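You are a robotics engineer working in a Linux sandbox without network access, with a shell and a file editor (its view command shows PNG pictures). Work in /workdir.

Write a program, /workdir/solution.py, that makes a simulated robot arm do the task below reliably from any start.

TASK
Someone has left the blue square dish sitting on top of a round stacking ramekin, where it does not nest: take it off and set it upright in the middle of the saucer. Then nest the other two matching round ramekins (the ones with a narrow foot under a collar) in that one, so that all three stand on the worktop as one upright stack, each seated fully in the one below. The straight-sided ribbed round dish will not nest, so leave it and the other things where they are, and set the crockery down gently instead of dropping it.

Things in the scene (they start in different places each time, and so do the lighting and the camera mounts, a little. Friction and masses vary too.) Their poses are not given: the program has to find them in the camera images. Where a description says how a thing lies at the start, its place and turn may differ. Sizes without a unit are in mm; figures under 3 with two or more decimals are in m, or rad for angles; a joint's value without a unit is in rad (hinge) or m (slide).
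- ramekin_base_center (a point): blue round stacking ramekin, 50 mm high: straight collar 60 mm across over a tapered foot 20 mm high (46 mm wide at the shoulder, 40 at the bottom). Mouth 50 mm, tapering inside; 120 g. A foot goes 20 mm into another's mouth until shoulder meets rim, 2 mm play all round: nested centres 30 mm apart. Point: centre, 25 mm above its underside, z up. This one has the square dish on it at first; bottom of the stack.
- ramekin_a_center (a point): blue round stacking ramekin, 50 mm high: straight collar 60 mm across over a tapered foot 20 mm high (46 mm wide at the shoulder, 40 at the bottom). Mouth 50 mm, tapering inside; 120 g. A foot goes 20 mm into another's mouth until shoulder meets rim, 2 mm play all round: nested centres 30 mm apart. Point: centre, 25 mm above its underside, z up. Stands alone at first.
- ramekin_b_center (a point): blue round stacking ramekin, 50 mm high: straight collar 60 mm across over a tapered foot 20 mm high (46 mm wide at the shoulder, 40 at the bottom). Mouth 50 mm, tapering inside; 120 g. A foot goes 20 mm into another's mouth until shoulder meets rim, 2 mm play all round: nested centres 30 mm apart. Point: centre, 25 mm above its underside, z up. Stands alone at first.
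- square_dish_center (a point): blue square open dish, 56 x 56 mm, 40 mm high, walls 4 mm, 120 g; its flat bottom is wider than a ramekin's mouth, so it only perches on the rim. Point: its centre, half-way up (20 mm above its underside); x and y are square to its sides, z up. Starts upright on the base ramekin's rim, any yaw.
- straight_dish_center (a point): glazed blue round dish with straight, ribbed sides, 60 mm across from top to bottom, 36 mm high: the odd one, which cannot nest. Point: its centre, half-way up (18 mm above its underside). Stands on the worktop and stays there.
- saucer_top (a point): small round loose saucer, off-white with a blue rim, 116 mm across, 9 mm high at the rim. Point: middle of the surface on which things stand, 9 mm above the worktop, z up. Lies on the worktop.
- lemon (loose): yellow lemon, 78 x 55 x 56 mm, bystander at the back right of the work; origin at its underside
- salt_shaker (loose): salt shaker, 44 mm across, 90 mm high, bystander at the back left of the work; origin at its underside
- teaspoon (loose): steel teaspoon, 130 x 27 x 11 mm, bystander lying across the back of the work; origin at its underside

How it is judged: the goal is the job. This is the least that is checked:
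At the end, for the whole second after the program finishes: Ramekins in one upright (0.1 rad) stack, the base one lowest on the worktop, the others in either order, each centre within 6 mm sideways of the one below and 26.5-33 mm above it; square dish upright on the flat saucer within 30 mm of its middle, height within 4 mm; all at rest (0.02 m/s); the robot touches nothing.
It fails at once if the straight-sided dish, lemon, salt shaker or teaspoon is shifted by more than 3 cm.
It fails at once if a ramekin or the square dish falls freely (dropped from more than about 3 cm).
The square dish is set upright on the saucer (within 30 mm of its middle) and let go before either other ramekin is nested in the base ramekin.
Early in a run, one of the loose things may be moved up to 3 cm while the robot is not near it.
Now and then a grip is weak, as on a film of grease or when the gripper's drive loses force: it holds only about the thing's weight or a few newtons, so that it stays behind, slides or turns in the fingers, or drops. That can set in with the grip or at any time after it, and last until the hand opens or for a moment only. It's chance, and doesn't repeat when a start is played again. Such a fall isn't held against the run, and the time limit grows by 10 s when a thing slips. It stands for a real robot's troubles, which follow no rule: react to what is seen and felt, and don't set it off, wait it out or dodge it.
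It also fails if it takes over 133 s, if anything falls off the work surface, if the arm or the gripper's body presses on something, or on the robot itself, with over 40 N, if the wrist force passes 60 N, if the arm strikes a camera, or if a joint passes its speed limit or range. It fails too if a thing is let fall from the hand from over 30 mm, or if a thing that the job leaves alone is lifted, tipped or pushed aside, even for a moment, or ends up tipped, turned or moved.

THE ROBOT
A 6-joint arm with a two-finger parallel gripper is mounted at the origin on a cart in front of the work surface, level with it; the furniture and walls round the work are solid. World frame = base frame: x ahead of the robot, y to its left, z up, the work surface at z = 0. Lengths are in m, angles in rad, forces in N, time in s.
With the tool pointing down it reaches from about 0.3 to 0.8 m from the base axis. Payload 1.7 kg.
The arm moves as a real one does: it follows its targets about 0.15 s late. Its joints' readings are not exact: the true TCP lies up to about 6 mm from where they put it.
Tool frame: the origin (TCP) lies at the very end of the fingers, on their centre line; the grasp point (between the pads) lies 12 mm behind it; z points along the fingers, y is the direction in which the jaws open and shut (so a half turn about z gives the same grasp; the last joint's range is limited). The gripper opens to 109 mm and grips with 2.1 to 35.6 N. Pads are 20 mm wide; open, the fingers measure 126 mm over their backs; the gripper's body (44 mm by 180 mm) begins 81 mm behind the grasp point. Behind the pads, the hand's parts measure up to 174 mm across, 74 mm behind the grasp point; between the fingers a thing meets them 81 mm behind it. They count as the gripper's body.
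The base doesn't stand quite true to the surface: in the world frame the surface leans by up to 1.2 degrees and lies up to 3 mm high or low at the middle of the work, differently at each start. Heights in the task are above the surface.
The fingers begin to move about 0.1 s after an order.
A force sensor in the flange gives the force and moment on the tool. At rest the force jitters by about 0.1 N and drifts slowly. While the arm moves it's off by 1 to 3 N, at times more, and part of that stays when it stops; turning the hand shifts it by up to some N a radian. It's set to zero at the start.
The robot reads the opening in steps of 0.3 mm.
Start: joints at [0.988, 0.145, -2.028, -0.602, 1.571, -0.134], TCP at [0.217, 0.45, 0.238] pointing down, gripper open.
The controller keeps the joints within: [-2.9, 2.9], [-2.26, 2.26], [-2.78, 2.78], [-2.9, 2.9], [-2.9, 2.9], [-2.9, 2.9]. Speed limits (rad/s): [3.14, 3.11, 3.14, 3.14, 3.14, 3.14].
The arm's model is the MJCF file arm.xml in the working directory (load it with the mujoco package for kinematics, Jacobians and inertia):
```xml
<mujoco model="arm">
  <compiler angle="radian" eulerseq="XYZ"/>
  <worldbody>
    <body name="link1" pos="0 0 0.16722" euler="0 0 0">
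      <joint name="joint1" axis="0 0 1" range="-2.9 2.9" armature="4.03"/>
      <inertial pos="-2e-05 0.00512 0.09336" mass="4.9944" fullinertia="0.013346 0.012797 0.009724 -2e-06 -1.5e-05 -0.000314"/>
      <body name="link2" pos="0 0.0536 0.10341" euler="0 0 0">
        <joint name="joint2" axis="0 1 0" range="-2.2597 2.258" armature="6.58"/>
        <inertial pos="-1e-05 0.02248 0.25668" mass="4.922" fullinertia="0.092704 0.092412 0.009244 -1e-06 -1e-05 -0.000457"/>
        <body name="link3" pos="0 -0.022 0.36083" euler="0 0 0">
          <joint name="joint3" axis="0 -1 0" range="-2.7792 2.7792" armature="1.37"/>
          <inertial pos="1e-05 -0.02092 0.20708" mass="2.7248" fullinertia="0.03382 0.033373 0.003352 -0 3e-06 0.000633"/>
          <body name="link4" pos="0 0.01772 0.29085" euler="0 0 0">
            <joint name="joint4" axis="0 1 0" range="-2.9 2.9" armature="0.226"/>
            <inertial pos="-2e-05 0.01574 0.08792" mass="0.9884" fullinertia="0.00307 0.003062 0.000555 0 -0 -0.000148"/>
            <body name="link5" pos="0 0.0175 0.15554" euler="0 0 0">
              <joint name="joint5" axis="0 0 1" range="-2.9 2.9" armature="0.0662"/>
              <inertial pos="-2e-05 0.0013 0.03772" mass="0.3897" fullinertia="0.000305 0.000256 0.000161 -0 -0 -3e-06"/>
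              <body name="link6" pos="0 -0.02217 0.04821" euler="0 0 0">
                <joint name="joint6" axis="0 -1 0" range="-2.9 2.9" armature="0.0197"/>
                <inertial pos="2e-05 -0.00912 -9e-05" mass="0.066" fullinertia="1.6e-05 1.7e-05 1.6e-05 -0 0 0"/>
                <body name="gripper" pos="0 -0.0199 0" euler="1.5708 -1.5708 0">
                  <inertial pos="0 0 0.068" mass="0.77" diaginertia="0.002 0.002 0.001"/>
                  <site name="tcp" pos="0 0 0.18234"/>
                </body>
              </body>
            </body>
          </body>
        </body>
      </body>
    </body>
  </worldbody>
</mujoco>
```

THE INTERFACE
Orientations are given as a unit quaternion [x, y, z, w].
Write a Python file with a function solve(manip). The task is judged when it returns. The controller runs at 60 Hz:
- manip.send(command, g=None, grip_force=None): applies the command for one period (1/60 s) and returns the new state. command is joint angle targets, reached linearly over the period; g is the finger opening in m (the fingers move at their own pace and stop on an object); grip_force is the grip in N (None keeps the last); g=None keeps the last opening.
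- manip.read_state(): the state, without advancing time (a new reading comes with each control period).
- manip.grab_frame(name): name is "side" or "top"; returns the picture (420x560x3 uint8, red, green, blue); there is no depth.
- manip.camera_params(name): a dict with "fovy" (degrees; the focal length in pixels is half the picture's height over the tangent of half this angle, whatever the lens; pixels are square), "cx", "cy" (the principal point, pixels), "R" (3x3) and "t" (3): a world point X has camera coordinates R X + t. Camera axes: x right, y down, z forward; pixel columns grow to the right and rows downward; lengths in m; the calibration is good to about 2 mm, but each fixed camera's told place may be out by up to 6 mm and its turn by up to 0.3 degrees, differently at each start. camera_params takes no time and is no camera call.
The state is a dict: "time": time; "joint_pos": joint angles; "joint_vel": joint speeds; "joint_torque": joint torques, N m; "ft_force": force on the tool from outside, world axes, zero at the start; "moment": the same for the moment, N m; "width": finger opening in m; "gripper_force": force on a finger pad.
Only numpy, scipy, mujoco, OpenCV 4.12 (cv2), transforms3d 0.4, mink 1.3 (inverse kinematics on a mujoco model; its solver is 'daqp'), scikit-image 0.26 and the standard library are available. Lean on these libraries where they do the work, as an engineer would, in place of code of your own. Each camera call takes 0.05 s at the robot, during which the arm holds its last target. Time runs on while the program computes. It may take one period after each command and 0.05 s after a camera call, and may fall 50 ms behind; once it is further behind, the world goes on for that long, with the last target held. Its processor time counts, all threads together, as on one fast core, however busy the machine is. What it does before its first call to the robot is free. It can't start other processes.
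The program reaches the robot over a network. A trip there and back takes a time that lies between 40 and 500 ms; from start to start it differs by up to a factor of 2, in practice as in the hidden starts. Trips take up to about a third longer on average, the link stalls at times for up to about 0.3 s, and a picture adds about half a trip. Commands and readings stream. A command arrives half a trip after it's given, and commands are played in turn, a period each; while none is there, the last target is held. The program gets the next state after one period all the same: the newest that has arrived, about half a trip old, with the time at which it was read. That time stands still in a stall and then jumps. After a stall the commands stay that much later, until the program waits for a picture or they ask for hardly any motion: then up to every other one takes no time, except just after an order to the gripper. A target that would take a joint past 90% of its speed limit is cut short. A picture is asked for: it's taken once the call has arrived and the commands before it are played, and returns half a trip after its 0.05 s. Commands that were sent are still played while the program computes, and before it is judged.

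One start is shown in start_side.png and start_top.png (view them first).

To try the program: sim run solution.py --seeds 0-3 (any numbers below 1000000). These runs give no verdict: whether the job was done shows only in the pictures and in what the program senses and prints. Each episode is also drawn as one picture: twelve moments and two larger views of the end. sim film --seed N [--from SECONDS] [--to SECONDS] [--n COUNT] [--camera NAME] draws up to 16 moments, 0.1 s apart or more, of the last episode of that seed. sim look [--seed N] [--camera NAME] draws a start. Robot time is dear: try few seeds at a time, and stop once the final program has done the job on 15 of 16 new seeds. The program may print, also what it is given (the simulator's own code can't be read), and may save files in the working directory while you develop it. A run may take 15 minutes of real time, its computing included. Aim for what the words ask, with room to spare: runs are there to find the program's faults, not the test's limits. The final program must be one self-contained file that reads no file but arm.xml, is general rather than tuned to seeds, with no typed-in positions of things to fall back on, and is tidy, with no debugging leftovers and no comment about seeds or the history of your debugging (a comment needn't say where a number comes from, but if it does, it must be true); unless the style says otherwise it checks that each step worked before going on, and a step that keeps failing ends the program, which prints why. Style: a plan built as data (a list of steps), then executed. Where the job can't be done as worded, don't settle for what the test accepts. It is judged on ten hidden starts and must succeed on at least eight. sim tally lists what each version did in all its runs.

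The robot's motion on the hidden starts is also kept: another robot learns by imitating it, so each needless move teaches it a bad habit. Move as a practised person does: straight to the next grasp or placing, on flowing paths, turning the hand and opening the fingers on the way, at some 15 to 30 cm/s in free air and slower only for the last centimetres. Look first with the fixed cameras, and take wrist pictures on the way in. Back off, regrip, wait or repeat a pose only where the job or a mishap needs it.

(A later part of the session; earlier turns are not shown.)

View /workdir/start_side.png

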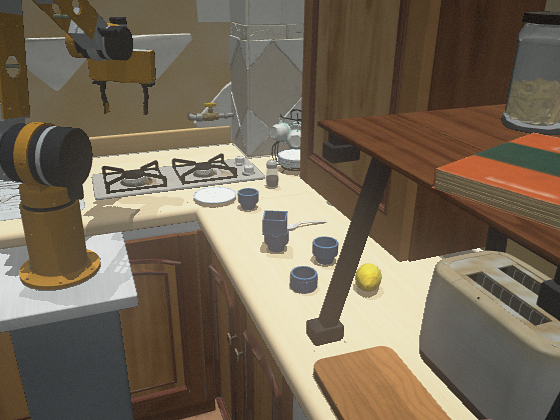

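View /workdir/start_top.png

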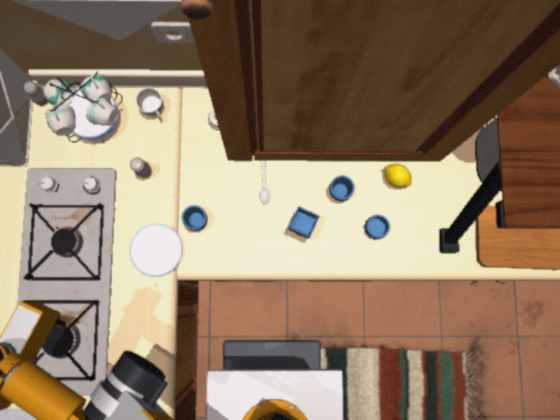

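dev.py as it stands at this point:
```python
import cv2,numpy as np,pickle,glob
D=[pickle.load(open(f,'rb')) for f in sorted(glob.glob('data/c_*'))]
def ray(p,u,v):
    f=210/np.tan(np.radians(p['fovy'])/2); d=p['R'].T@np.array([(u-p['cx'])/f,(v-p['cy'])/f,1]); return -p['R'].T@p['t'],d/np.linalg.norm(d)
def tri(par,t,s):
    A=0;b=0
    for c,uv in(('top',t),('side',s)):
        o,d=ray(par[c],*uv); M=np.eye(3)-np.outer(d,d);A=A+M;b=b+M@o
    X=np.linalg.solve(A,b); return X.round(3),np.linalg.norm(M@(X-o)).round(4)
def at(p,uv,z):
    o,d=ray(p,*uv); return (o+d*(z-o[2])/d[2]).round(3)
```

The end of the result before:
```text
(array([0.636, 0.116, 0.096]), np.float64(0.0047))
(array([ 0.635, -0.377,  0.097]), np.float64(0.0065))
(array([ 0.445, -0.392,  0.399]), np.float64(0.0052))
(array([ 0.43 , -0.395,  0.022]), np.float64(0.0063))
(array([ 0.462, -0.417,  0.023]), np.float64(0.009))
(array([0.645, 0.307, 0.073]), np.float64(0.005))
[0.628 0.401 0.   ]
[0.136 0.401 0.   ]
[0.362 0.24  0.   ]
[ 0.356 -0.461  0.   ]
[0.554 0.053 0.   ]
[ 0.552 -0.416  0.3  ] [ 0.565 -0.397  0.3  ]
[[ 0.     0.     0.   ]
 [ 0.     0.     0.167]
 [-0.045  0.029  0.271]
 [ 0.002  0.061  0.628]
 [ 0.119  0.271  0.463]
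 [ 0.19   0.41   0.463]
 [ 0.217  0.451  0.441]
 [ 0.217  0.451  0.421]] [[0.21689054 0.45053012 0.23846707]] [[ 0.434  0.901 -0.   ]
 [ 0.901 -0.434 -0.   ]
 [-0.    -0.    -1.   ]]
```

```bash
cd /workdir; cat > probe.py <<'E'
import numpy as np, pickle, time, mujoco
from scipy.spatial.transform import Rotation as Rot
m=mujoco.MjModel.from_xml_path('arm.xml');d=mujoco.MjData(m)
def fk(q):
    d.qpos[:]=q;mujoco.mj_kinematics(m,d);mujoco.mj_comPos(m,d);return d.site_xpos[0].copy(),d.site_xmat[0].reshape(3,3).copy()
def ik(q,p,a):
    y=np.array([np.cos(a),np.sin(a),0]);z=np.array([0,0,-1.]);R=np.c_[np.cross(y,z),y,z];q=q.copy();J=np.zeros((6,6))
    for i in range(3):
        p0,R0=fk(q);mujoco.mj_jacSite(m,d,J[:3],J[3:],0)
        q+=np.linalg.solve(J,np.r_[p-p0,Rot.from_matrix(R@R0.T).as_rotvec()])
    return q
def solve(manip):
    s=manip.read_state();q=s['joint_pos'].copy();p,R=fk(q);x=np.r_[p,np.arctan2(R[1,1],R[0,1])]
    out={'par':{c:manip.camera_params(c) for c in('side','top')},'log':[],'shots':[]}
    for tgt,g in [((.46,.28,.13,-.9),.109),((.45,.12,.125,-1.57),.06),((.45,0,.125,-.8),.0),((.45,-.2,.125,-.1),.1)]:
        tgt=np.array(tgt);n=int(60*max(1.2,np.linalg.norm(tgt[:3]-x[:3])/.18))
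        for i in range(1,n+61):
            u=min(1,i/n);u=u**3*(10-15*u+6*u*u);y=x+(tgt-x)*u;q=ik(q,y[:3],y[3]);s=manip.send(q,g,15);out['log'].append((y,q,g,s))
        x=tgt
        ims={c:manip.grab_frame(c) for c in('top','side')};s=manip.read_state();out['shots'].append((ims,s,fk(s['joint_pos'])))
        print(q.round(2),((fk(s['joint_pos'])[0]-x[:3])*1e3).round(2),s['ft_force'].round(2),s['moment'].round(3),s['width'],s['gripper_force'])
    pickle.dump(out,open('/workdir/data/p_%d.pkl'%time.time_ns(),'wb'))
E
sim run probe.py --seeds 1; python -c "
from dev import *
o=pickle.load(open(sorted(glob.glob('data/p_*'))[-1],'rb'))
def pr(p,X):
    c=p['R']@X+p['t'];f=210/np.tan(np.radians(p['fovy'])/2);return c[:2]/c[2]*f+[p['cx'],p['cy']]
rows=[]
for c in('top','side'):
  r=[]
  for ims,s,(p,R) in o['shots']:
    u,v=pr(o['par'][c],p+[0,0,.08]).astype(int); r.append(cv2.resize(ims[c][v-65:v+65,u-60:u+60,::-1],None,fx=4,fy=4,interpolation=cv2.INTER_CUBIC))
  rows.append(np.hstack(r))
cv2.imwrite('m1.png',np.vstack(rows))
import matplotlib
"
```

View /workdir/m1.png

```text
seed 1: ran (13.63 s)
  peaks (forces smoothed over 0.04 s; joint_speed as a share of its limit): {'wrist_N': 0.67, 'joint_speed': 0.53}
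  printed:
    [ 0.42  0.47 -2.06 -0.96  1.57 -0.25] [-0.  0. -0.] [-2.05 -0.47  0.01] [-0.001  0.009  0.002] 0.10879000000000001 0.0
    [ 0.12  0.36 -2.32 -1.1   1.57  0.12] [ 0.01 -0.01  0.  ] [-4.79  0.16  0.22] [-0.004  0.039 -0.015] 0.05996100000000001 0.0
    [-0.15  0.33 -2.37 -1.13  1.57 -0.92] [-0.    0.    0.06] [-1.15 -0.2   0.22] [-0.019  0.002 -0.003] 0.000506 0.0
    [-0.55  0.4  -2.23 -1.06  1.57 -2.03] [0.04 0.08 0.  ] [1.34 1.22 0.22] [-0.    -0.006 -0.015] 0.09993500000000001 0.0
seed 1 drawn, picture: /workdir/pics/film_17_1.png
1 run
Traceback (most recent call last):
  File "<string>", line 13, in <module>
    import matplotlib
ModuleNotFoundError: No module named 'matplotlib'
```

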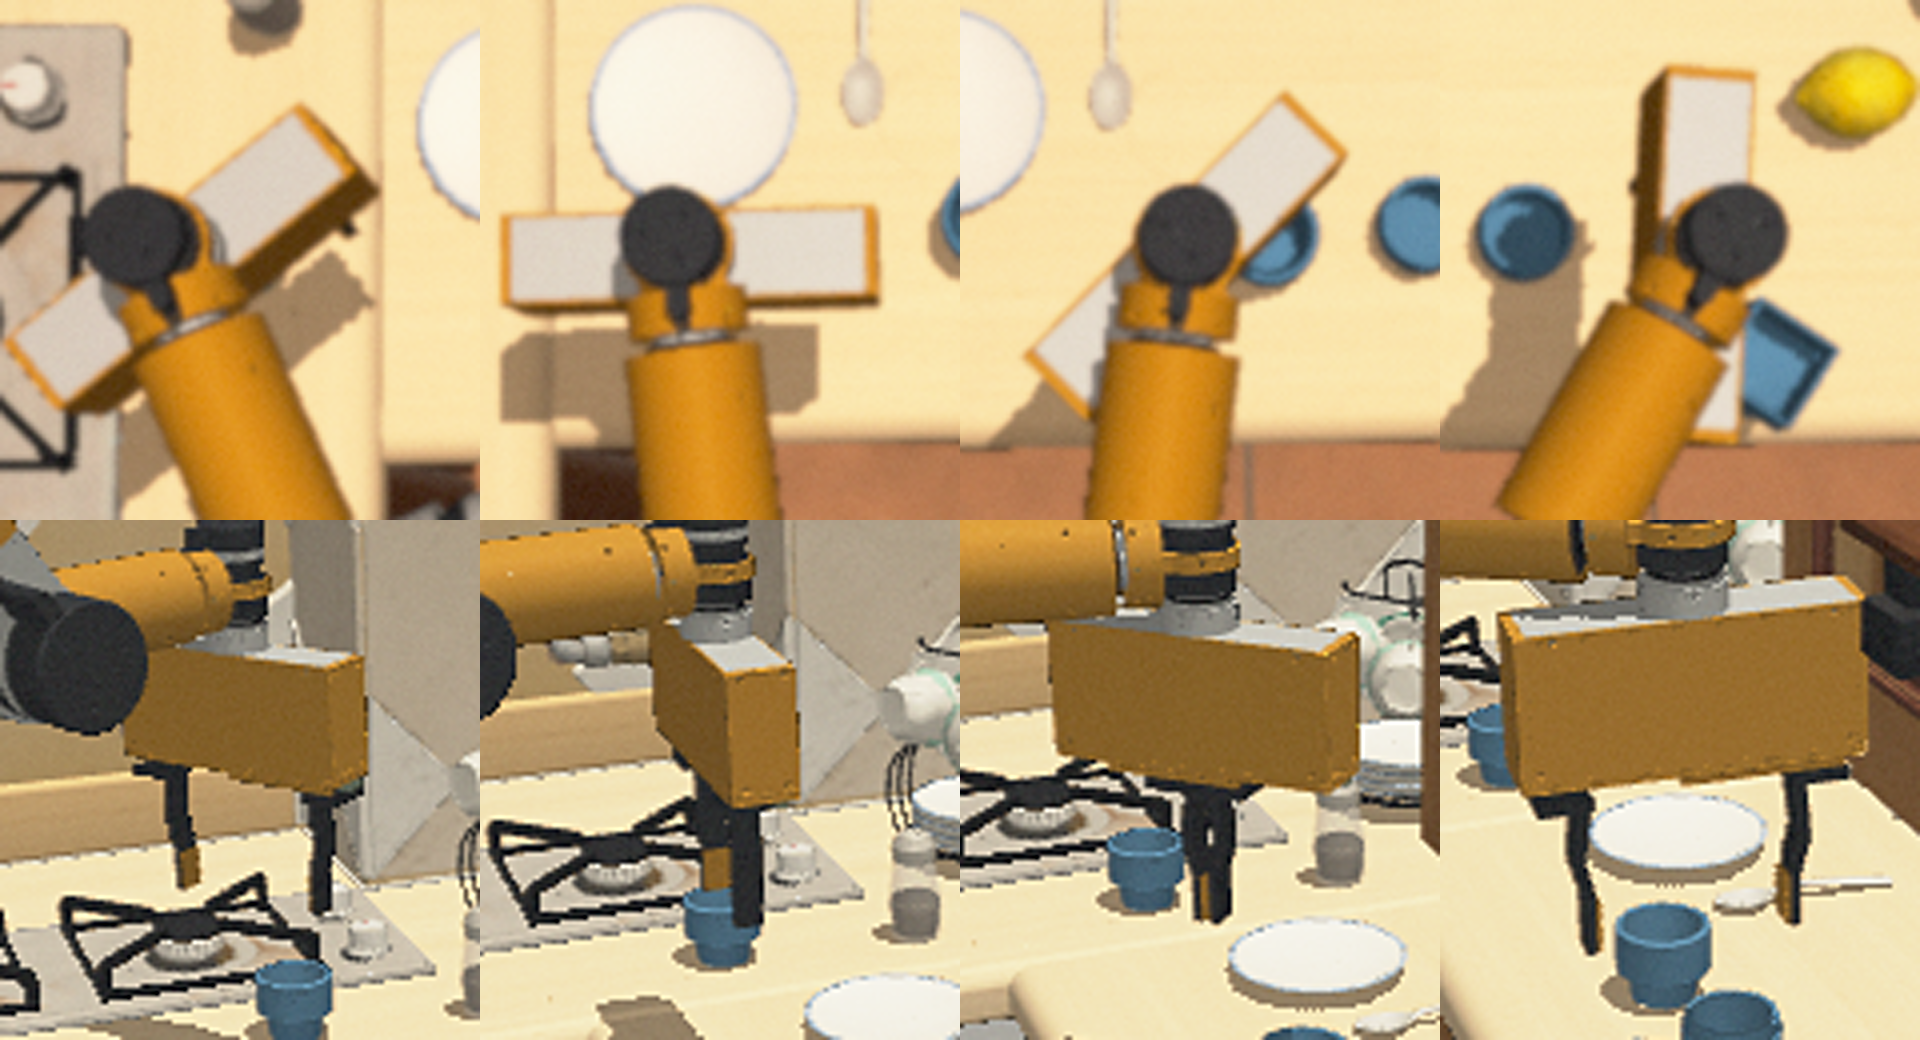

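```bash
cd /workdir; python -c "
from dev import *
from probe import fk
o=pickle.load(open(sorted(glob.glob('data/p_*'))[-1],'rb'))
np.set_printoptions(linewidth=200,suppress=True)
for i,(y,q,g,s) in enumerate(o['log']):
  if i%6==0: print(i,round(s['time'],2),(y[:3]*1e3).round(1),(fk(s['joint_pos'])[0]*1e3).round(1),s['ft_force'].round(2),s['moment'].round(3),round(s['width'],4),g,round(s['gripper_force'],1))
"
```

```text
0 0.0 [216.7 450.1 237.7] [216.7 450.1 237.7] [0. 0. 0.] [0.012 0.008 0.004] 0.1088 0.109 0.0
6 0.01 [217.3 449.7 237.4] [216.7 450.1 237.7] [ 0.12  0.02 -0.14] [0.004 0.002 0.009] 0.1088 0.109 0.0
12 0.12 [220.5 447.5 236. ] [216.7 450.1 237.7] [ 0.21 -0.01 -0.07] [0.004 0.002 0.003] 0.1088 0.109 0.0
18 0.21 [227.4 442.6 232.9] [216.7 450.1 237.7] [-0.1   0.01 -0.04] [-0.008  0.003 -0.001] 0.1088 0.109 0.0
24 0.32 [238.9 434.6 227.8] [216.7 450.1 237.7] [0.07 0.14 0.29] [ 0.006 -0.007  0.005] 0.1088 0.109 0.0
30 0.41 [254.8 423.4 220.8] [217.5 449.5 237.3] [-0.44  0.42  0.4 ] [0.025 0.019 0.002] 0.1088 0.109 0.0
36 0.52 [274.8 409.5 211.9] [222.3 446.2 235.8] [-1.23  0.88  0.48] [0.031 0.03  0.002] 0.1088 0.109 0.0
42 0.62 [297.9 393.3 201.7] [231.3 440.2 232.6] [-0.97  0.79  0.19] [0.012 0.037 0.002] 0.1088 0.109 0.0
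48 0.71 [323.2 375.7 190.5] [243.3 431.8 227.1] [-0.86  0.5  -0.74] [0.022 0.031 0.018] 0.1088 0.109 0.0
54 0.82 [349.2 357.5 179. ] [261.9 418.9 218.7] [-0.99  0.95 -0.24] [0.008 0.033 0.016] 0.1088 0.109 0.0
60 0.92 [374.6 339.7 167.8] [282.9 404.4 209.6] [-1.51  0.36 -0.1 ] [0.017 0.02  0.018] 0.1088 0.109 0.0
66 1.0 [398.2 323.2 157.3] [302.5 390.8 201. ] [-1.05 -0.37  1.12] [0.013 0.034 0.005] 0.1088 0.109 0.0
72 1.12 [418.8 308.8 148.2] [332.  370.2 187.9] [-1.59 -0.35 -0.19] [-0.006  0.004  0.019] 0.1088 0.109 0.0
78 1.22 [435.4 297.2 140.9] [357.6 352.  176.3] [-1.04 -0.05  0.33] [-0.002 -0.019  0.   ] 0.1088 0.109 0.0
84 1.32 [447.6 288.7 135.5] [380.3 333.2 163.1] [-1.33 -0.77  0.75] [-0.009 -0.     0.014] 0.1088 0.109 0.0
90 1.42 [455.3 283.3 132.1] [401.9 316.9 152.1] [-0.76 -0.49 -0.23] [-0.022  0.002  0.002] 0.1088 0.109 0.0
96 1.51 [459.  280.7 130.4] [419.7 304.4 144.2] [-1.48 -0.44  0.2 ] [-0.022 -0.027  0.006] 0.1088 0.109 0.0
102 1.61 [460. 280. 130.] [435.1 293.3 137.1] [-2.05  0.38 -0.9 ] [-0.031 -0.017  0.018] 0.1088 0.109 0.0
108 1.72 [460. 280. 130.] [447.7 285.6 132.6] [-1.94 -0.94 -0.16] [-0.034 -0.022 -0.002] 0.1088 0.109 0.0
114 1.81 [460. 280. 130.] [454.5 282.1 130.8] [-2.02 -0.19  0.13] [-0.021 -0.018  0.012] 0.1088 0.109 0.0
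120 1.91 [460. 280. 130.] [458.  280.5 130. ] [-1.56 -0.7   0.35] [-0.019 -0.006  0.009] 0.1088 0.109 0.0
126 2.02 [460. 280. 130.] [459.2 280.2 130.2] [-1.98 -0.39  0.28] [0.003 0.008 0.016] 0.1088 0.109 0.0
132 2.12 [460. 280. 130.] [459.5 280.4 130.4] [-2.05 -0.59 -0.02] [-0.009  0.022  0.001] 0.1088 0.109 0.0
138 2.21 [460. 280. 130.] [459.7 280.3 130.4] [-1.94 -0.62 -0.05] [-0.006  0.006  0.012] 0.1088 0.109 0.0
144 2.31 [460. 280. 130.] [459.8 280.2 130.2] [-1.97 -0.42  0.09] [-0.007  0.022  0.   ] 0.1088 0.109 0.0
150 2.42 [460. 280. 130.] [459.9 280.1 130.1] [-2.04 -0.49 -0.01] [-0.005  0.012  0.004] 0.1088 0.109 0.0
156 2.51 [460. 280. 130.] [459.9 280.1 130. ] [-2.23 -0.27 -0.08] [0.001 0.007 0.014] 0.1088 0.109 0.0
162 2.62 [460. 280. 130.] [460. 280. 130.] [-2.07 -0.42  0.07] [-0.007  0.009  0.009] 0.1088 0.109 0.0
168 3.47 [460.  279.7 130. ] [460. 280. 130.] [-2.04 -0.43 -0.05] [-0.002  0.013  0.011] 0.1088 0.06 0.0
174 3.58 [459.8 276.6 129.9] [460. 280. 130.] [-1.97 -0.54 -0.04] [0.01  0.014 0.004] 0.1088 0.06 0.0
180 3.67 [459.2 267.8 129.6] [460. 280. 130.] [-2.2  -0.25 -0.12] [0.003 0.017 0.011] 0.1088 0.06 0.0
186 3.77 [458.3 252.7 129.1] [460. 280. 130.] [-2.3  -0.26 -0.27] [0.003 0.01  0.016] 0.107 0.06 0.0
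192 3.87 [457.  232.3 128.5] [460.8 279.3 130.3] [-2.44 -0.08 -0.33] [0.023 0.035 0.005] 0.0944 0.06 0.0
198 3.96 [455.5 208.3 127.8] [461.6 275.5 129.7] [-2.18  0.31 -0.47] [ 0.057 -0.016  0.012] 0.0802 0.06 0.0
204 4.08 [454.  183.5 127. ] [459.4 262.5 127.6] [-2.16  0.58 -0.44] [0.029 0.023 0.014] 0.0635 0.06 0.0
210 4.17 [452.5 160.4 126.3] [458.5 247.2 127.6] [-2.58  0.14 -0.01] [ 0.01   0.006 -0.002] 0.0605 0.06 0.0
216 4.27 [451.3 141.6 125.7] [457.5 226.2 127.3] [-2.05 -0.34  0.15] [0.004 0.008 0.011] 0.06 0.06 0.0
222 4.38 [450.5 128.6 125.3] [456.  200.2 126.6] [-2.63 -0.49  1.06] [-0.005  0.022 -0.008] 0.06 0.06 0.0
228 4.47 [450.1 121.8 125.1] [454.5 176.1 126. ] [-3.59 -0.46  0.3 ] [-0.013  0.037 -0.025] 0.06 0.06 0.0
234 4.57 [450. 120. 125.] [453.3 156.1 125.5] [-3.3  -0.59  0.27] [-0.034  0.022 -0.018] 0.06 0.06 0.0
240 4.67 [450. 120. 125.] [452.2 138.7 125. ] [-3.85 -0.88 -0.49] [-0.043  0.034 -0.013] 0.06 0.06 0.0
246 4.76 [450. 120. 125.] [451.3 127.9 124.7] [-4.17 -0.88  0.18] [-0.041  0.026 -0.017] 0.06 0.06 0.0
252 4.87 [450. 120. 125.] [450.6 121.8 124.7] [-4.26 -0.33  0.07] [-0.044  0.018 -0.026] 0.06 0.06 0.0
258 4.97 [450. 120. 125.] [450.3 120.5 124.8] [-4.63 -0.3   0.06] [-0.008  0.029 -0.007] 0.06 0.06 0.0
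264 5.06 [450. 120. 125.] [450.2 120.5 124.9] [-4.57  0.03  0.26] [-0.001  0.025 -0.023] 0.06 0.06 0.0
270 5.17 [450. 120. 125.] [450.  120.4 124.9] [-4.63  0.08 -0.06] [ 0.002  0.026 -0.032] 0.06 0.06 0.0
276 5.27 [450. 120. 125.] [450.  120.4 124.9] [-4.59  0.24  0.13] [-0.009  0.012 -0.011] 0.06 0.06 0.0
282 5.36 [450. 120. 125.] [450.  120.3 125. ] [-4.56  0.1   0.13] [-0.002  0.029 -0.03 ] 0.06 0.06 0.0
288 5.47 [450. 120. 125.] [450.  120.1 125. ] [-4.72  0.08  0.21] [ 0.018  0.027 -0.005] 0.06 0.06 0.0
294 5.58 [450. 120. 125.] [450. 120. 125.] [-4.68 -0.12  0.17] [-0.015  0.017 -0.007] 0.06 0.06 0.0
300 6.39 [450.  119.8 125. ] [450. 120. 125.] [-4.7  -0.03  0.29] [-0.001  0.034 -0.009] 0.06 0.0 0.0
306 6.5 [450.  117.4 125. ] [450. 120. 125.] [-4.71 -0.03  0.25] [-0.006  0.037 -0.018] 0.06 0.0 0.0
312 6.61 [450.  110.8 125. ] [450. 120. 125.] [-4.64  0.05  0.2 ] [-0.005  0.027 -0.02 ] 0.06 0.0 0.0
318 6.68 [450.   99.5 125. ] [450. 120. 125.] [-4.73 -0.05  0.04] [-0.01   0.018 -0.015] 0.0589 0.0 0.0
324 6.8 [450.   84.2 125. ] [449.9 118.9 124.8] [-4.6   0.54 -0.48] [ 0.015  0.021 -0.013] 0.0443 0.0 0.0
330 6.9 [450.   66.2 125. ] [449.9 115.2 124.9] [-4.48  0.28 -0.35] [ 0.015  0.05  -0.016] 0.0288 0.0 0.0
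336 7.01 [450.   47.6 125. ] [450.  106.9 125. ] [-4.75  0.09 -0.17] [ 0.02   0.013 -0.033] 0.0119 0.0 0.0
342 7.11 [450.   30.3 125. ] [450.   94.5 125. ] [-4.32  1.26  0.39] [ 0.026  0.018 -0.018] 0.0015 0.0 0.0
348 7.21 [450.   16.2 125. ] [450.1  78.4 125. ] [-4.09 -0.2  -0.5 ] [ 0.009  0.01  -0.007] 0.0005 0.0 0.0
354 7.28 [450.    6.4 125. ] [450.1  65.  125.1] [-3.1  -1.4  -0.43] [-0.002  0.025 -0.006] 0.0005 0.0 0.0
360 7.41 [450.    1.4 125. ] [450.2  42.3 125.1] [-2.98 -1.26  0.34] [-0.     0.02  -0.003] 0.0005 0.0 0.0
366 7.51 [450.   0. 125.] [450.1  26.1 125.1] [-2.27 -1.46  0.52] [-0.022  0.016  0.004] 0.0005 0.0 0.0
372 7.6 [450.   0. 125.] [450.1  14.3 125.1] [-1.79 -0.58 -0.3 ] [-0.036  0.013  0.015] 0.0005 0.0 0.0
378 7.7 [450.   0. 125.] [450.    5.6 125.1] [-1.51 -0.99  0.2 ] [-0.032  0.004 -0.001] 0.0005 0.0 0.0
384 7.81 [450.   0. 125.] [450.    1.  125.1] [-1.39 -0.3   0.26] [-0.029  0.006  0.022] 0.0005 0.0 0.0
390 7.9 [450.   0. 125.] [450.    0.1 125.1] [-1.34 -0.39 -0.03] [-0.014  0.008  0.002] 0.0005 0.0 0.0
396 8.01 [450.   0. 125.] [450.    0.1 125.1] [-1.26 -0.32  0.1 ] [-0.001  0.008  0.006] 0.0005 0.0 0.0
402 8.1 [450.   0. 125.] [450.    0.1 125.1] [-1.22 -0.42  0.21] [-0.01  -0.003 -0.003] 0.0005 0.0 0.0
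408 8.2 [450.   0. 125.] [450.    0.1 125.1] [-1.05 -0.24  0.01] [-0.012  0.004 -0.006] 0.0005 0.0 0.0
414 8.3 [450.   0. 125.] [450.    0.1 125.1] [-1.18 -0.4   0.19] [-0.02   0.009  0.011] 0.0005 0.0 0.0
420 8.41 [450.   0. 125.] [450.    0.1 125.1] [-1.26 -0.23  0.1 ] [-0.021  0.015 -0.002] 0.0005 0.0 0.0
426 8.51 [450.   0. 125.] [450.    0.1 125.1] [-1.21 -0.48  0.25] [-0.001 -0.002  0.012] 0.0005 0.0 0.0
432 9.37 [450.   -0.3 125. ] [450.   -0.1 125.1] [-1.11 -0.34  0.24] [-0.008  0.008 -0.005] 0.0005 0.1 0.0
438 9.47 [450.   -4.3 125. ] [450.   -0.2 125.1] [-1.16 -0.22  0.17] [-0.01   0.002  0.018] 0.0005 0.1 0.0
444 9.55 [450.  -15.3 125. ] [450.   -0.2 125.1] [-1.16 -0.2   0.05] [ 0.005 -0.006  0.019] 0.0005 0.1 0.0
450 9.66 [450.  -34.1 125. ] [450.   -0.3 125.1] [-1.49 -0.36  0.28] [ 0.006  0.015 -0.   ] 0.003 0.1 0.0
456 9.77 [450.  -59.7 125. ] [450.   -2.2 125.1] [-1.33  0.19  0.52] [ 0.032 -0.004  0.01 ] 0.0175 0.1 0.0
462 9.86 [450.  -89.6 125. ] [449.9  -8.3 125.1] [-0.95  0.21  0.02] [0.039 0.02  0.019] 0.0316 0.1 0.0
468 9.95 [ 450.  -120.7  125. ] [449.5 -20.2 125.1] [-0.89  0.46 -0.48] [0.043 0.021 0.001] 0.046 0.1 0.0
474 10.06 [ 450.  -149.5  125. ] [448.8 -42.1 125.6] [-0.26  1.09  0.28] [0.033 0.026 0.016] 0.063 0.1 0.0
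480 10.16 [ 450. -173.  125.] [450.2 -69.1 127.4] [-0.68  0.22  1.  ] [0.002 0.003 0.008] 0.0787 0.1 0.0
486 10.26 [ 450.  -189.3  125. ] [450.4 -99.2 127.6] [0.89 0.09 1.28] [ 0.004 -0.    -0.017] 0.0941 0.1 0.0
492 10.37 [ 450.  -197.7  125. ] [ 450.3 -131.8  127.5] [0.7  0.16 0.61] [-0.026  0.002  0.007] 0.0994 0.1 0.0
498 10.46 [ 450. -200.  125.] [ 450.2 -156.4  127.4] [1.03 0.51 0.36] [-0.037 -0.006 -0.008] 0.0999 0.1 0.0
504 10.56 [ 450. -200.  125.] [ 449.9 -177.   127.3] [ 0.85  0.09 -0.68] [-0.032 -0.022 -0.009] 0.0999 0.1 0.0
510 10.67 [ 450. -200.  125.] [ 449.7 -191.6  127.2] [0.7  1.   0.14] [-0.047 -0.004 -0.004] 0.0999 0.1 0.0
516 10.76 [ 450. -200.  125.] [ 449.6 -197.8  127.2] [ 0.74  1.24 -0.24] [-0.023  0.002 -0.004] 0.0999 0.1 0.0
522 10.86 [ 450. -200.  125.] [ 449.6 -199.6  126.6] [1.32 1.8  0.27] [-0.     0.012  0.   ] 0.0999 0.1 0.0
528 10.96 [ 450. -200.  125.] [ 449.8 -199.8  126.1] [1.39 1.88 0.27] [ 0.003 -0.008 -0.007] 0.0999 0.1 0.0
534 11.06 [ 450. -200.  125.] [ 449.9 -199.9  125.7] [1.2  1.68 0.09] [ 0.01  -0.014  0.001] 0.0999 0.1 0.0
540 11.16 [ 450. -200.  125.] [ 450.  -199.9  125.4] [ 1.37  1.65 -0.2 ] [-0.004  0.001 -0.026] 0.0999 0.1 0.0
546 11.26 [ 450. -200.  125.] [ 450.  -199.9  125.2] [1.33 1.56 0.18] [-0.004 -0.016 -0.008] 0.0999 0.1 0.0
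552 11.36 [ 450. -200.  125.] [ 450.  -199.9  125.1] [1.32 1.48 0.25] [-0.002 -0.013 -0.015] 0.0999 0.1 0.0
558 11.47 [ 450. -200.  125.] [ 450.  -199.9  125.1] [1.49 1.43 0.03] [-0.016 -0.009 -0.   ] 0.0999 0.1 0.0
```

```bash
cd /workdir; python -c "
from dev import *
from probe import fk
o=pickle.load(open(sorted(glob.glob('data/p_*'))[-1],'rb'))
def pr(p,X):
    c=p['R']@X+p['t'];f=210/np.tan(np.radians(p['fovy'])/2);return c[:2]/c[2]*f+[p['cx'],p['cy']]
r=[]
S=[(o['par']['side'],ims['side'],p) for ims,s,(p,R) in o['shots'][1:]]+[(d['par']['side'],d['im']['side'][0],np.array([.2167,.4501,.2377])) for d in D[1:3]]
for par,im,p in S:
    im=cv2.copyMakeBorder(im,50,0,0,0,0)
    u,v=pr(par,p+[0,0,.22]).astype(int); t=cv2.resize(im[v+50-35:v+50+35,u-20:u+20,::-1],None,fx=9,fy=9,interpolation=cv2.INTER_CUBIC)
    for h in np.arange(.18,.29,.01):
      for sg in(-1,1):
        w=(pr(par,p+[0,0,h]+sg*.024*par['R'][0]*[1,1,0])-[u-20,v-35])*9
        cv2.circle(t,tuple(w.astype(int)),2,(0,255,0),-1)
      cv2.putText(t,'%d'%round(h*1000),tuple(w.astype(int)+[20,4]),0,.45,(255,0,0))
    r.append(t)
cv2.imwrite('m1.png',np.hstack(r))
"
```

View /workdir/m1.png

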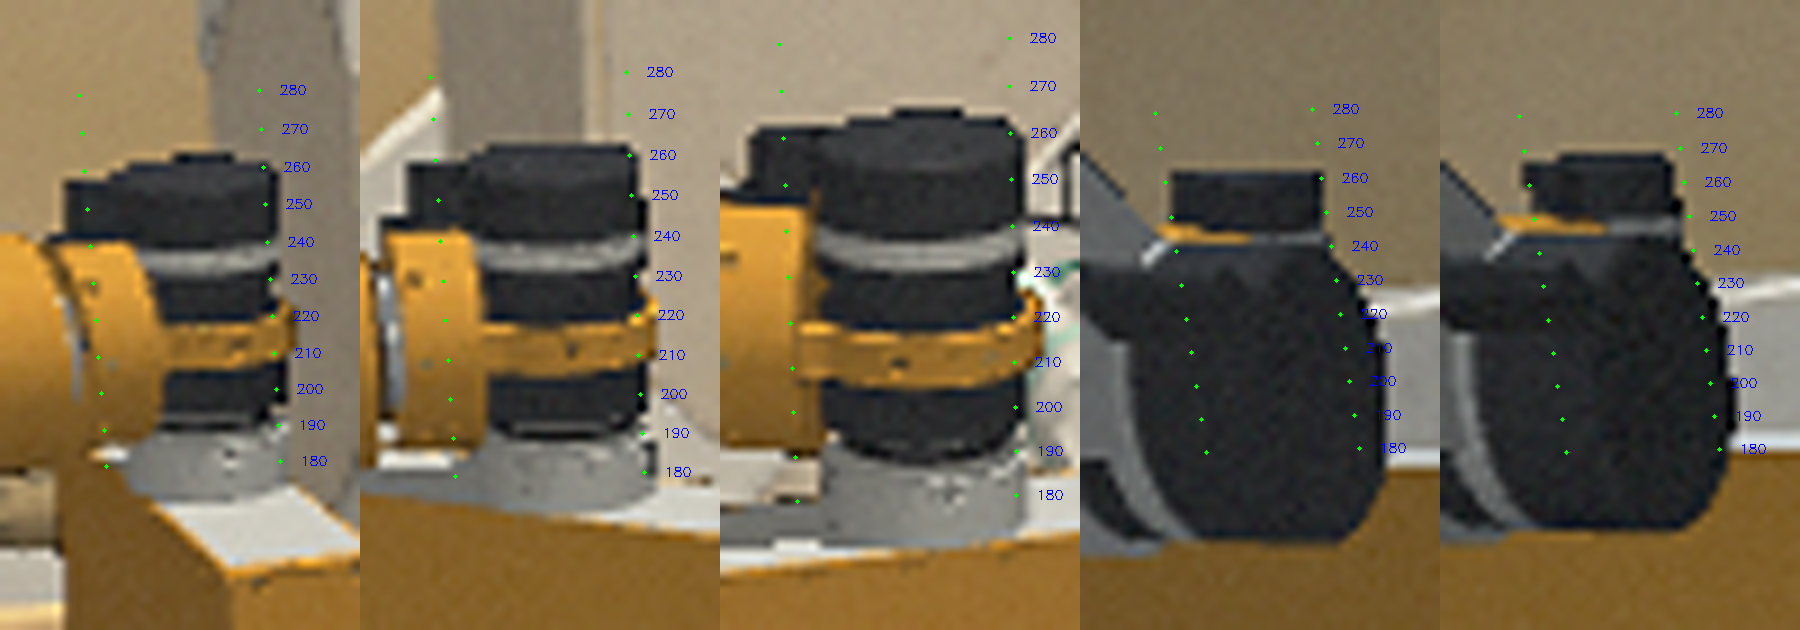

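```bash
cd /workdir; mkdir -p src; cat > src/a_head.py <<'E'
"""Move a square dish from a ramekin to the saucer, then nest three ramekins.

The outlines of the crockery and of the arm's black wrist cap are fitted in the two
fixed cameras.  A Kalman filter turns these sightings into the places of the things,
the lean of the worktop and the errors of the cameras and joints, so that the hand is
steered to where the things really are.  The job is a list of steps (make_plan) that
execute() runs; each step checks its result and raises Mishap if it did not work.
"""
import copy
from dataclasses import dataclass, field

import cv2
import mink
import mujoco
import numpy as np
from scipy.ndimage import convolve1d
from scipy.spatial.transform import Rotation

cv2.setNumThreads(1)

UP = np.array([0.0, 0.0, 1.0])
RATE = 60


class Mishap(Exception):
    """A step did not have the effect it should have had."""


# ---------------------------------------------------------------- shapes

def ring(radius, z, count=32):
    angle = np.linspace(0, 2 * np.pi, count, endpoint=False)
    return np.c_[radius * np.cos(angle), radius * np.sin(angle), np.full(count, z)]


def frustum(low_radius, low, high_radius, high):
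    return np.vstack([ring(low_radius, low), ring(high_radius, high)])


def box(x, y, z):
    return np.array([(i, j, k) for i in (-x, x) for j in (-y, y) for k in (-z, z)])


@dataclass(frozen=True)
class Shape:
    parts: tuple          # corners of convex pieces, about the centre
    height: float
    width: float          # between the pads
    radius: float         # of the footprint
    seat: float = 0.0     # from its centre up to the centre of a ramekin nested in it


RAMEKIN = Shape((frustum(.030, -.005, .030, .025), frustum(.020, -.025, .023, -.005)),
                .050, .060, .030, .030)
SQUARE = Shape((box(.028, .028, .020),), .040, .056, .040)
RIBBED = Shape((frustum(.030, -.018, .030, .018),), .036, .060, .030)
SAUCER = Shape((ring(.057, .0045, 48),), .009, .116, .058)
CAP = Shape((frustum(.0225, -.009, .0225, .009),), .018, .045, .0225)
CAP_CENTRE = np.array([0.0, 0.0, -0.253])      # in the tool frame


@dataclass
class Thing:
    shape: Shape
    turn: np.ndarray = field(default_factory=lambda: np.eye(3))   # in the tool frame while held


def turned(axis, angle):
    return Rotation.from_rotvec(np.asarray(axis) * angle).as_matrix()


E
cat > src/b_vision.py <<'E'
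# ---------------------------------------------------------------- pictures

class Camera:
    """A pinhole camera; `error` holds its turn (3), shift (3) and focal error (1)."""

    def __init__(self, params):
        self.R, self.t = np.array(params["R"]), np.array(params["t"])
        self.focal = 210 / np.tan(np.radians(params["fovy"]) / 2)
        self.centre = np.array([params["cx"], params["cy"]])

    def project(self, points, error=np.zeros(7)):
        local = points @ self.R.T + self.t
        local = local + np.cross(error[..., :3], local) + error[..., 3:6]
        return self.centre + self.focal * (1 + error[..., 6:]) * local[..., :2] / local[..., 2:]

    def at_height(self, pixels, z):
        """Where the rays through the pixels cross the level z."""
        flat = (np.asarray(pixels) - self.centre) / self.focal
        ray = np.concatenate([flat, np.ones_like(flat[..., :1])], -1) @ self.R
        eye = -self.R.T @ self.t
        return eye + ray * (z - eye[2]) / ray[..., 2:]


@dataclass
class Layer:
    """What a picture says about things of one colour."""
    inside: np.ndarray    # 1 where the colour is
    clear: np.ndarray     # 1 where it is surely absent, not just hidden
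    level: np.ndarray     # rises steeply across an outline, going outward


class Picture:
    def __init__(self, rgb):
        self.rgb = rgb.astype(np.float32)
        red, green, blue = cv2.split(self.rgb)
        is_blue = (blue - red > 0.10 * (blue + red) + 6) & (blue > 0.9 * green) & (red < 170)
        is_black = (np.maximum(np.maximum(red, green), blue) < 85) & (np.abs(blue - red) < 22)
        is_robot = (red < 90) | (blue < 0.36 * red)
        tint = np.median(red[is_blue] / blue[is_blue]) if is_blue.any() else 0.5
        self.blue = Layer(np.float32(is_blue), np.float32(~is_blue & ~is_robot), red - tint * blue)
        self.black = Layer(np.float32(is_black), np.float32(red > 100), red)

    def rims(self):
        """Strength of thin pale blue lines, such as the saucer's rim."""
        warmth = self.rgb[..., 0] - 0.6 * self.rgb[..., 2]
        lines = cv2.morphologyEx(cv2.GaussianBlur(warmth, (0, 0), 0.6), cv2.MORPH_BLACKHAT,
                                 np.ones((5, 5), np.uint8))
        return np.minimum(lines, 20) * (self.rgb[..., 2] > 130)


@dataclass
class Sighting:
    shift: np.ndarray     # pixels from where the thing was expected
    cov: np.ndarray
    angle: float          # turn about the axis that was asked for
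    angle_sd: float
    share: float          # part of the outline that was found


def silhouette(hulls, size, origin=(0, 0)):
    mask = np.zeros(size, np.uint8)
    for hull in hulls:
        corners = cv2.convexHull(np.int32(np.round((hull - origin) * 16)))
        cv2.fillConvexPoly(mask, corners, 1, shift=4)
    return mask


def outline(hulls, spins):
    """Points, outward normals and motion per radian along the outline of convex pieces."""
    pieces = []
    for hull, spin in zip(hulls, spins):
        order = cv2.convexHull(np.float32(hull), returnPoints=False)[:, 0]
        loop = np.c_[hull, spin][np.r_[order, order[0]]]
        edge = np.diff(loop[:, :2], axis=0)
        length = np.linalg.norm(edge, axis=1)
        along = np.r_[0, np.cumsum(length)]
        at = np.arange(0.5, along[-1], 1.0)
        samples = np.column_stack([np.interp(at, along, column) for column in loop.T])
        normal = np.c_[edge[:, 1], -edge[:, 0]] / length[:, None]
        limit = (normal * loop[:-1, :2]).sum(1)
        pieces.append((np.c_[samples, normal[np.searchsorted(along, at) - 1]], normal, limit))
    kept = []
    for i, (rows, _, _) in enumerate(pieces):
        for j, (_, normal, limit) in enumerate(pieces):
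            if i != j:
                rows = rows[(rows[:, :2] @ normal.T - limit).max(1) > 0.7]
        kept.append(rows)
    rows = np.vstack(kept)
    return rows[:, :2], rows[:, 4:], rows[:, 2:4]


def sample(image, pixels):
    return cv2.remap(image, np.float32(pixels), None, cv2.INTER_LINEAR)


def best_shift(evidence, template, origin, reach):
    """The whole-pixel shift, up to reach, at which the template matches best."""
    size = (template.shape[1] + 2 * reach, template.shape[0] + 2 * reach)
    window = cv2.getRectSubPix(evidence, size, tuple(origin - reach + (np.array(size) - 1) / 2))
    score = cv2.matchTemplate(window, template, cv2.TM_CCORR)
    shifts = np.stack(np.meshgrid(*[np.arange(-reach, reach + 1.0)] * 2), -1)
    best = np.argmax(score - 0.5 * np.linalg.norm(shifts, axis=-1))
    return shifts.reshape(-1, 2)[best], score.flat[best]


def fit_outline(layer, hulls, spins, others, reach):
    """Fit projected convex pieces to a layer, ignoring the pixels marked in `others`."""
    corners = np.vstack(hulls)
    origin = np.floor(corners.min(0)) - 4
    size = tuple(np.int32(corners.max(0) - origin + 6)[::-1])
    body = silhouette(hulls, size, origin)
    template = np.float32(2.0 * body - cv2.dilate(body, np.ones((5, 5), np.uint8)))
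    free = np.float32(1 - others)
    clear = layer.clear * free
    start, _ = best_shift(layer.inside * free - clear, template, origin, reach)

    points, normals, spin = outline(hulls, spins)
    slope = np.c_[normals, (normals * spin).sum(1), np.ones(len(points))]
    prior = np.diag(1 / np.array([6.0, 6.0, 0.5, 0.3]) ** 2)
    guess = np.r_[start, 0.0, 0.0]                 # shift, angle, swelling
    fit = guess.copy()
    steps = np.arange(-2.5, 2.6, 0.5)
    for tolerance in (2.0, 1.0, 0.6, 0.6):
        probe = (points + fit[:2] + fit[2] * spin)[:, None] + normals[:, None] * steps[:, None]
        rise = np.diff(sample(layer.level, probe), axis=1).clip(0) ** 2 + 1e-6
        offset = rise @ (steps[:-1] + 0.25) / rise.sum(1) - fit[3]
        found = ((sample(layer.inside, probe[:, :2]).mean(1) > 0.7)
                 & (sample(clear, probe[:, -2:]).mean(1) > 0.7))
        weight = found / (1 + (offset / tolerance) ** 2) ** 2 / 0.6 ** 2
        cov = np.linalg.inv(slope.T * weight @ slope + prior)
        fit += cov @ (slope.T @ (weight * offset) + prior @ (guess - fit))
    share = np.mean(found & (np.abs(offset) < 0.9))
    return Sighting(fit[:2], cov[:2, :2] + 0.15 ** 2 * np.eye(2), fit[2], cov[2, 2] ** 0.5, share)


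def fit_rim(rims, circle, reach):
    """Fit a projected circle to the thin lines in a picture."""
    origin = np.floor(circle.min(0)) - 4
    template = np.zeros(tuple(np.int32(circle.max(0) - origin + 6)[::-1]), np.uint8)
    cv2.polylines(template, [np.int32((circle - origin) * 16)], True, 255, 1, cv2.LINE_AA, 4)
    shift, _ = best_shift(rims, np.float32(template) / 255, origin, reach)
    normals = circle - circle.mean(0)
    normals /= np.linalg.norm(normals, axis=1, keepdims=True)
    steps = np.arange(-2.0, 2.1, 0.5)
    for _ in range(3):
        strength = sample(rims, (circle + shift)[:, None] + normals[:, None] * steps[:, None]) + 1e-3
        offset = strength ** 2 @ steps / (strength ** 2).sum(1)
        found = (strength.max(1) > 6) & (np.abs(offset) < 1.0)
        cov = np.linalg.inv(normals.T * found @ normals + 0.01 * np.eye(2))
        shift = shift + cov @ (normals.T @ (found * offset))
    return Sighting(shift, cov + 0.3 ** 2 * np.eye(2), 0.0, np.inf, found.mean())


E
cat > src/c_scene.py <<'E'
# ---------------------------------------------------------------- estimation

class Belief:
    """Extended Kalman filter on named blocks.  A model maps (a stack of) states to vectors."""

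    def __init__(self):
        self.blocks, self.x, self.P = {}, np.zeros(0), np.zeros((0, 0))

    def add(self, name, value, sd):
        old, new = len(self.x), len(value)
        self.blocks[name] = slice(old, old + new)
        self.x = np.r_[self.x, value]
        self.P = np.pad(self.P, (0, new))
        self.loosen(name, np.diag(np.broadcast_to(sd, new) ** 2))

    def part(self, name, states=None):
        return (self.x if states is None else states)[..., self.blocks[name]]

    def loosen(self, name, cov):
        self.P[self.blocks[name], self.blocks[name]] += cov

    def linearise(self, model):
        values = model(self.x + 1e-6 * np.eye(len(self.x) + 1, len(self.x), -1))
        return values[0], (values[1:] - values[0]).T / 1e-6

    def fuse(self, model, measured, cov, gate=np.inf):
        """Take in a measurement, unless it is more than `gate` deviations off."""
        value, H = self.linearise(model)
        weight = np.linalg.inv(H @ self.P @ H.T + cov)
        if (measured - value) @ weight @ (measured - value) > gate ** 2:
            return False
        gain = self.P @ H.T @ weight
        self.x = self.x + gain @ (measured - value)
        keep = np.eye(len(self.x)) - gain @ H
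        self.P = keep @ self.P @ keep.T + gain @ cov @ gain.T
        return True

    def assign(self, name, model, sd):
        """Replace a block by a function of the state."""
        value, H = self.linearise(model)
        step = np.eye(len(self.x))
        step[self.blocks[name]] = H
        self.x[self.blocks[name]] = value
        self.P = step @ self.P @ step.T
        self.loosen(name, np.diag(np.broadcast_to(sd, len(value)) ** 2))


@dataclass
class Hand:
    """The tool frame according to the joints' readings, and its Jacobian."""
    pos: np.ndarray
    rot: np.ndarray
    jac: np.ndarray

    def to_world(self, local, joint_error):
        twist, arm = joint_error @ self.jac.T, local @ self.rot.T
        return self.pos + twist[..., :3] + arm + np.cross(twist[..., 3:], arm)

    def to_tool(self, point, joint_error):
        twist, arm = joint_error @ self.jac.T, point - self.pos
        return (arm - twist[..., :3] - np.cross(twist[..., 3:], arm)) @ self.rot


class Scene:
    """Where everything is.  A thing's block is its centre, in the tool frame while it is held."""

    def __init__(self, cameras):
        self.cameras = cameras
        self.things = {}
        self.bystanders = np.zeros((0, 4))          # x, y, radius, height
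        self.held = None
        self.hand = None
        self.belief = Belief()
        for view in cameras:
            self.belief.add(view, np.zeros(7), [.003] * 3 + [.0035] * 3 + [.002])
        self.belief.add("joints", np.zeros(6), .004)
        self.belief.add("worktop", np.zeros(3), [.002, .011, .011])

    def centre(self, name, states=None):
        joints = self.belief.part("joints", states)
        if name == "cap":
            return self.hand.to_world(CAP_CENTRE, joints)
        own = self.belief.part(name, states)
        return self.hand.to_world(own, joints) if name == self.held else own

    def turn(self, name):
        return self.hand.rot @ self.things[name].turn if name == self.held else self.things[name].turn

    def worktop(self, point, states=None):
        plane = self.belief.part("worktop", states)
        return plane[..., 0] + plane[..., 1] * (point[..., 0] - WORK_MIDDLE) + plane[..., 2] * point[..., 1]

    def clearance(self, name, states=None):
        """Height of an upright thing's underside above the worktop."""
        centre = self.centre(name, states)
        return centre[..., 2] - self.things[name].shape.height / 2 - self.worktop(centre, states)

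    def stands(self, name, height, sd=0.0003):
        self.belief.fuse(lambda states: self.clearance(name, states)[:, None],
                         np.array([height]), np.array([[sd ** 2]]))

    def add(self, name, shape, centre, height=0.0):
        self.things[name] = Thing(shape)
        self.belief.add(name, np.r_[centre[:2], height + shape.height / 2], [.012, .012, .02])
        self.stands(name, height)

    def may_have_moved(self, name):
        """Forget where on the worktop a thing stands, or where it sits between the pads."""
        if name == self.held:
            ways = 0.01 * np.array([[1, 0, 0], [0, 0, 1]])
        else:
            ways = 0.02 * np.c_[np.eye(2), self.belief.part("worktop")[1:]]
        self.belief.loosen(name, ways.T @ ways)

    def grasp(self, name):
        """The closed jaws have centred the thing between them."""
        self.belief.assign(name, lambda states: [1, 0, 1] * self.hand.to_tool(
            self.centre(name, states), self.belief.part("joints", states)), [.0006, .0004, .0004])
        thing = self.things[name]
        thing.turn = np.diag([1.0, -1.0, -1.0])
        self.held = name

    def release(self):
        name = self.held
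        self.belief.assign(name, lambda states: self.centre(name, states), [.0008, .0008, .001])
        self.things[name].turn = self.turn(name)
        self.held = None

    def hulls(self, view, name, extra_turn=np.eye(3)):
        shape, turn = (CAP, self.hand.rot) if name == "cap" else (self.things[name].shape, self.turn(name))
        centre, error = self.centre(name), self.belief.part(view)
        return [self.cameras[view].project(centre + part @ (extra_turn @ turn).T, error)
                for part in shape.parts]

    def cover(self, view, picture, skip=()):
        """Pixels that the blue things take up."""
        hulls = [hull for name in self.things if name not in (*skip, "saucer")
                 for hull in self.hulls(view, name)]
        return silhouette(hulls, picture.rgb.shape[:2])

    def sight(self, view, picture, name, reach, axis=UP):
        hulls = self.hulls(view, name)
        if name == "saucer":
            return fit_rim(picture.rims(), hulls[0], reach)
        spins = [(moved - hull) / 0.01
                 for moved, hull in zip(self.hulls(view, name, turned(axis, 0.01)), hulls)]
        if name == "cap":
            return fit_outline(picture.black, hulls, spins, np.zeros_like(picture.black.clear), reach)
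        others = cv2.dilate(self.cover(view, picture, [name]), np.ones((3, 3), np.uint8))
        return fit_outline(picture.blue, hulls, spins, others, reach)

    def accept(self, view, name, sighting, gate):
        def pixel(states):
            return self.cameras[view].project(self.centre(name, states), self.belief.part(view, states))
        slack = (0.3 if name == "cap" else 0.15) ** 2 * np.eye(2)
        return self.belief.fuse(pixel, pixel(self.belief.x) + sighting.shift, sighting.cov + slack, gate)

    def observe(self, view, picture, name, reach=16):
        """Look for a thing near its place and update the belief; returns the sighting or None."""
        thing = self.things.get(name)
        axis = self.hand.rot[:, 1] if name == self.held else UP
        sighting = self.sight(view, picture, name, reach, axis)
        if sighting.share < 0.2:
            return None
        if not self.accept(view, name, sighting, gate=4.0):
            if name == "cap" or sighting.share < 0.3:
                return None
            self.may_have_moved(name)
            if not self.accept(view, name, sighting, gate=5.0):
                return None
        if name == self.held:
            if abs(sighting.angle) > max(0.08, 3 * sighting.angle_sd):
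                thing.turn = turned([0, 1, 0], sighting.angle) @ thing.turn
        elif name == "dish" and view == "top":
            thing.turn = turned(UP, sighting.angle) @ thing.turn
        return sighting


WORK_MIDDLE = 0.47                                  # x about which the worktop's lean is taken
WORK_AREA = np.array([[0.33, -0.39], [0.635, 0.40]])     # the free worktop between hob and shelf


def work_area(camera, size):
    (x0, y0), (x1, y1) = WORK_AREA
    corners = np.array([(x, y, z) for x in (x0, x1) for y in (y0, y1) for z in (0.0, 0.09)])
    return silhouette([camera.project(corners)], size)


def blobs(mask, least_area):
    """Pixel lists of a mask's patches, the largest first."""
    mask = cv2.morphologyEx(np.uint8(mask), cv2.MORPH_OPEN, np.ones((3, 3), np.uint8))
    contours, _ = cv2.findContours(mask, cv2.RETR_EXTERNAL, cv2.CHAIN_APPROX_NONE)
    contours = [np.float32(c[:, 0]) for c in contours if cv2.contourArea(c) >= least_area]
    return sorted(contours, key=cv2.contourArea, reverse=True)


def find_bystanders(camera, picture):
    """Footprints of the lemon and the salt shaker; the teaspoon lies below the fingertips."""
    red, green, blue = cv2.split(picture.rgb)
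    rows, columns = np.mgrid[0:red.shape[0], 0:red.shape[1]]
    return np.zeros((0, 4))


def survey(cameras, pictures, hand):
    """Find and name everything in one picture from each camera."""
    camera, top = cameras["top"], pictures["top"]
    area = work_area(camera, top.rgb.shape[:2])
    patches = blobs(top.blue.inside * area, 250)
    if len(patches) != 4:
        raise Mishap(f"{len(patches)} blue things in view instead of 4")
    scene = Scene(cameras)
    scene.hand = hand

    square, *rounds = patches
    centre = camera.at_height(square.mean(0), 0.07)
    scene.add("dish", SQUARE, centre, RAMEKIN.height)
    scene.add("base", RAMEKIN, centre)
    scene.belief.fuse(lambda states: (scene.centre("dish", states) - scene.centre("base", states))[:, :2],
                      np.zeros(2), 0.002 ** 2 * np.eye(2))
    fits = []
    for yaw in np.arange(6) * np.pi / 12:
        scene.things["dish"].turn = turned(UP, yaw)
        sighting = scene.sight("top", top, "dish", 4)
        fits.append((sighting.share, yaw + sighting.angle))
    scene.things["dish"].turn = turned(UP, max(fits)[1])
    scene.observe("top", top, "dish", 4)

    middle = np.r_[WORK_AREA.mean(0), SAUCER.height / 2]
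    rim = fit_rim(top.rims() * area, camera.project(middle + SAUCER.parts[0]), 170)
    if rim.share < 0.5:
        raise Mishap("no saucer in view")
    scene.add("saucer", SAUCER, camera.at_height(camera.project(middle) + rim.shift, middle[2]))
    scene.observe("top", top, "saucer", 3)

    # Try each round thing as the ribbed dish and keep what explains the side view best.
    readings = []
    side = pictures["side"].blue
    for odd in range(3):
        trial = copy.deepcopy(scene)
        names = ["a", "b"]
        names.insert(odd, "ribbed")
        for name, patch in zip(names, rounds):
            shape = RIBBED if name == "ribbed" else RAMEKIN
            trial.add(name, shape, camera.at_height(patch.mean(0), 0.7 * shape.height))
            trial.observe("top", top, name, 4)
        for name in ("dish", "base", *names):
            sighting = trial.sight("side", pictures["side"], name, 9 if name == "dish" else 4)
            if sighting.share > 0.2:
                trial.accept("side", name, sighting, gate=4.0)
        cover = trial.cover("side", pictures["side"])
        readings.append((float((cover * (side.inside - side.clear)).sum()), odd, trial))
    scene = max(readings)[2]
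    scene.scores = [r[0] for r in readings]
    scene.bystanders = find_bystanders(camera, top)
    return scene


E
cat > tv.py <<'E'
import time,sys
from dev import *
exec(''.join(open(f'src/{n}.py').read() for n in('a_head','b_vision','c_scene')))
np.set_printoptions(linewidth=220,suppress=True,precision=3)
m=mujoco.MjModel.from_xml_path('arm.xml');dd=mujoco.MjData(m)
def hand(q):
    dd.qpos[:]=q;mujoco.mj_kinematics(m,dd);mujoco.mj_comPos(m,dd);J=np.zeros((6,6));mujoco.mj_jacSite(m,dd,J[:3],J[3:],0)
    return Hand(dd.site_xpos[0].copy(),dd.site_xmat[0].reshape(3,3).copy(),J)
Q0=[0.988,0.1456,-2.0291,-0.6019,1.5708,-0.134]
def draw(sc,view,rgb,k=4,names=None):
    im=cv2.resize(rgb[...,::-1],None,fx=k,fy=k,interpolation=cv2.INTER_CUBIC)
    for n in names or sc.things:
        H=sc.hulls(view,n);p,_,_=outline(H,H)
        for u in p[::2]: cv2.circle(im,tuple(np.int32((u+.5)*k-.5)),1,(0,0,255) if n=='ribbed' else (0,200,0),-1)
    return im
if __name__=='__main__':
  T=[]
  for i,d in enumerate(D):
    t0=time.process_time()
    cams={c:Camera(d['par'][c]) for c in('top','side')};pics={c:Picture(d['im'][c][0]) for c in cams}
    try: sc=survey(cams,pics,hand(Q0))
    except Mishap as e: print(i,e);continue
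    print(i,round(time.process_time()-t0,3),np.array(sc.scores)-max(sc.scores),'plane',sc.belief.part('worktop')*1e3,'dish-base',(sc.centre('dish')-sc.centre('base'))*1e3, sc.centre('dish'))
    for v in cams:
        print('    ',v,' '.join('%s(%.2f %.2f|%.2f)'%(n,*s.shift,s.share) for n in list(sc.things)+['cap']*(v=='side') if n!='saucer' or v=='top' for s in [sc.sight(v,pics[v],n,4)]))
    T.append(draw(sc,'side',d['im']['side'][0],3)[450:990,560:1060])
  cv2.imwrite('m1.png',np.vstack([np.hstack(T[i:i+4]) for i in range(0,8,4)]));cv2.imwrite('m2.png',np.vstack([np.hstack(T[i:i+4]) for i in range(8,16,4)]))
E
python tv.py
```

```text
0 no saucer in view
1 no saucer in view
2 0.407 [-125. -155.    0.] plane [0.081 0.142 8.188] dish-base [-1.06  -1.979 44.8  ] [ 0.547 -0.104  0.069]
     top dish(0.20 -0.20|0.61) base(-0.04 -0.89|0.31) saucer(0.05 0.07|0.44) a(0.01 -0.13|1.00) b(0.03 -0.06|1.00) ribbed(0.01 0.02|0.63)
     side dish(0.13 0.11|0.70) base(-0.01 -0.23|0.57) a(-0.11 0.10|0.74) b(-0.09 -0.05|0.75) ribbed(0.03 -0.05|0.82) cap(0.02 -0.87|0.60)
3 no saucer in view
4 no saucer in view
5 no saucer in view
6 2 blue things in view instead of 4
7 no saucer in view
8 no saucer in view
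9 no saucer in view
10 0 blue things in view instead of 4
11 no saucer in view
12 no saucer in view
13 2 blue things in view instead of 4
14 no saucer in view
15 2 blue things in view instead of 4
Traceback (most recent call last):
  File "/workdir/tv.py", line 27, in <module>
    cv2.imwrite('m1.png',np.vstack([np.hstack(T[i:i+4]) for i in range(0,8,4)]));cv2.imwrite('m2.png',np.vstack([np.hstack(T[i:i+4]) for i in range(8,16,4)]))
                                    ~~~~~~~~~^^^^^^^^^^
ValueError: need at least one array to concatenate
```

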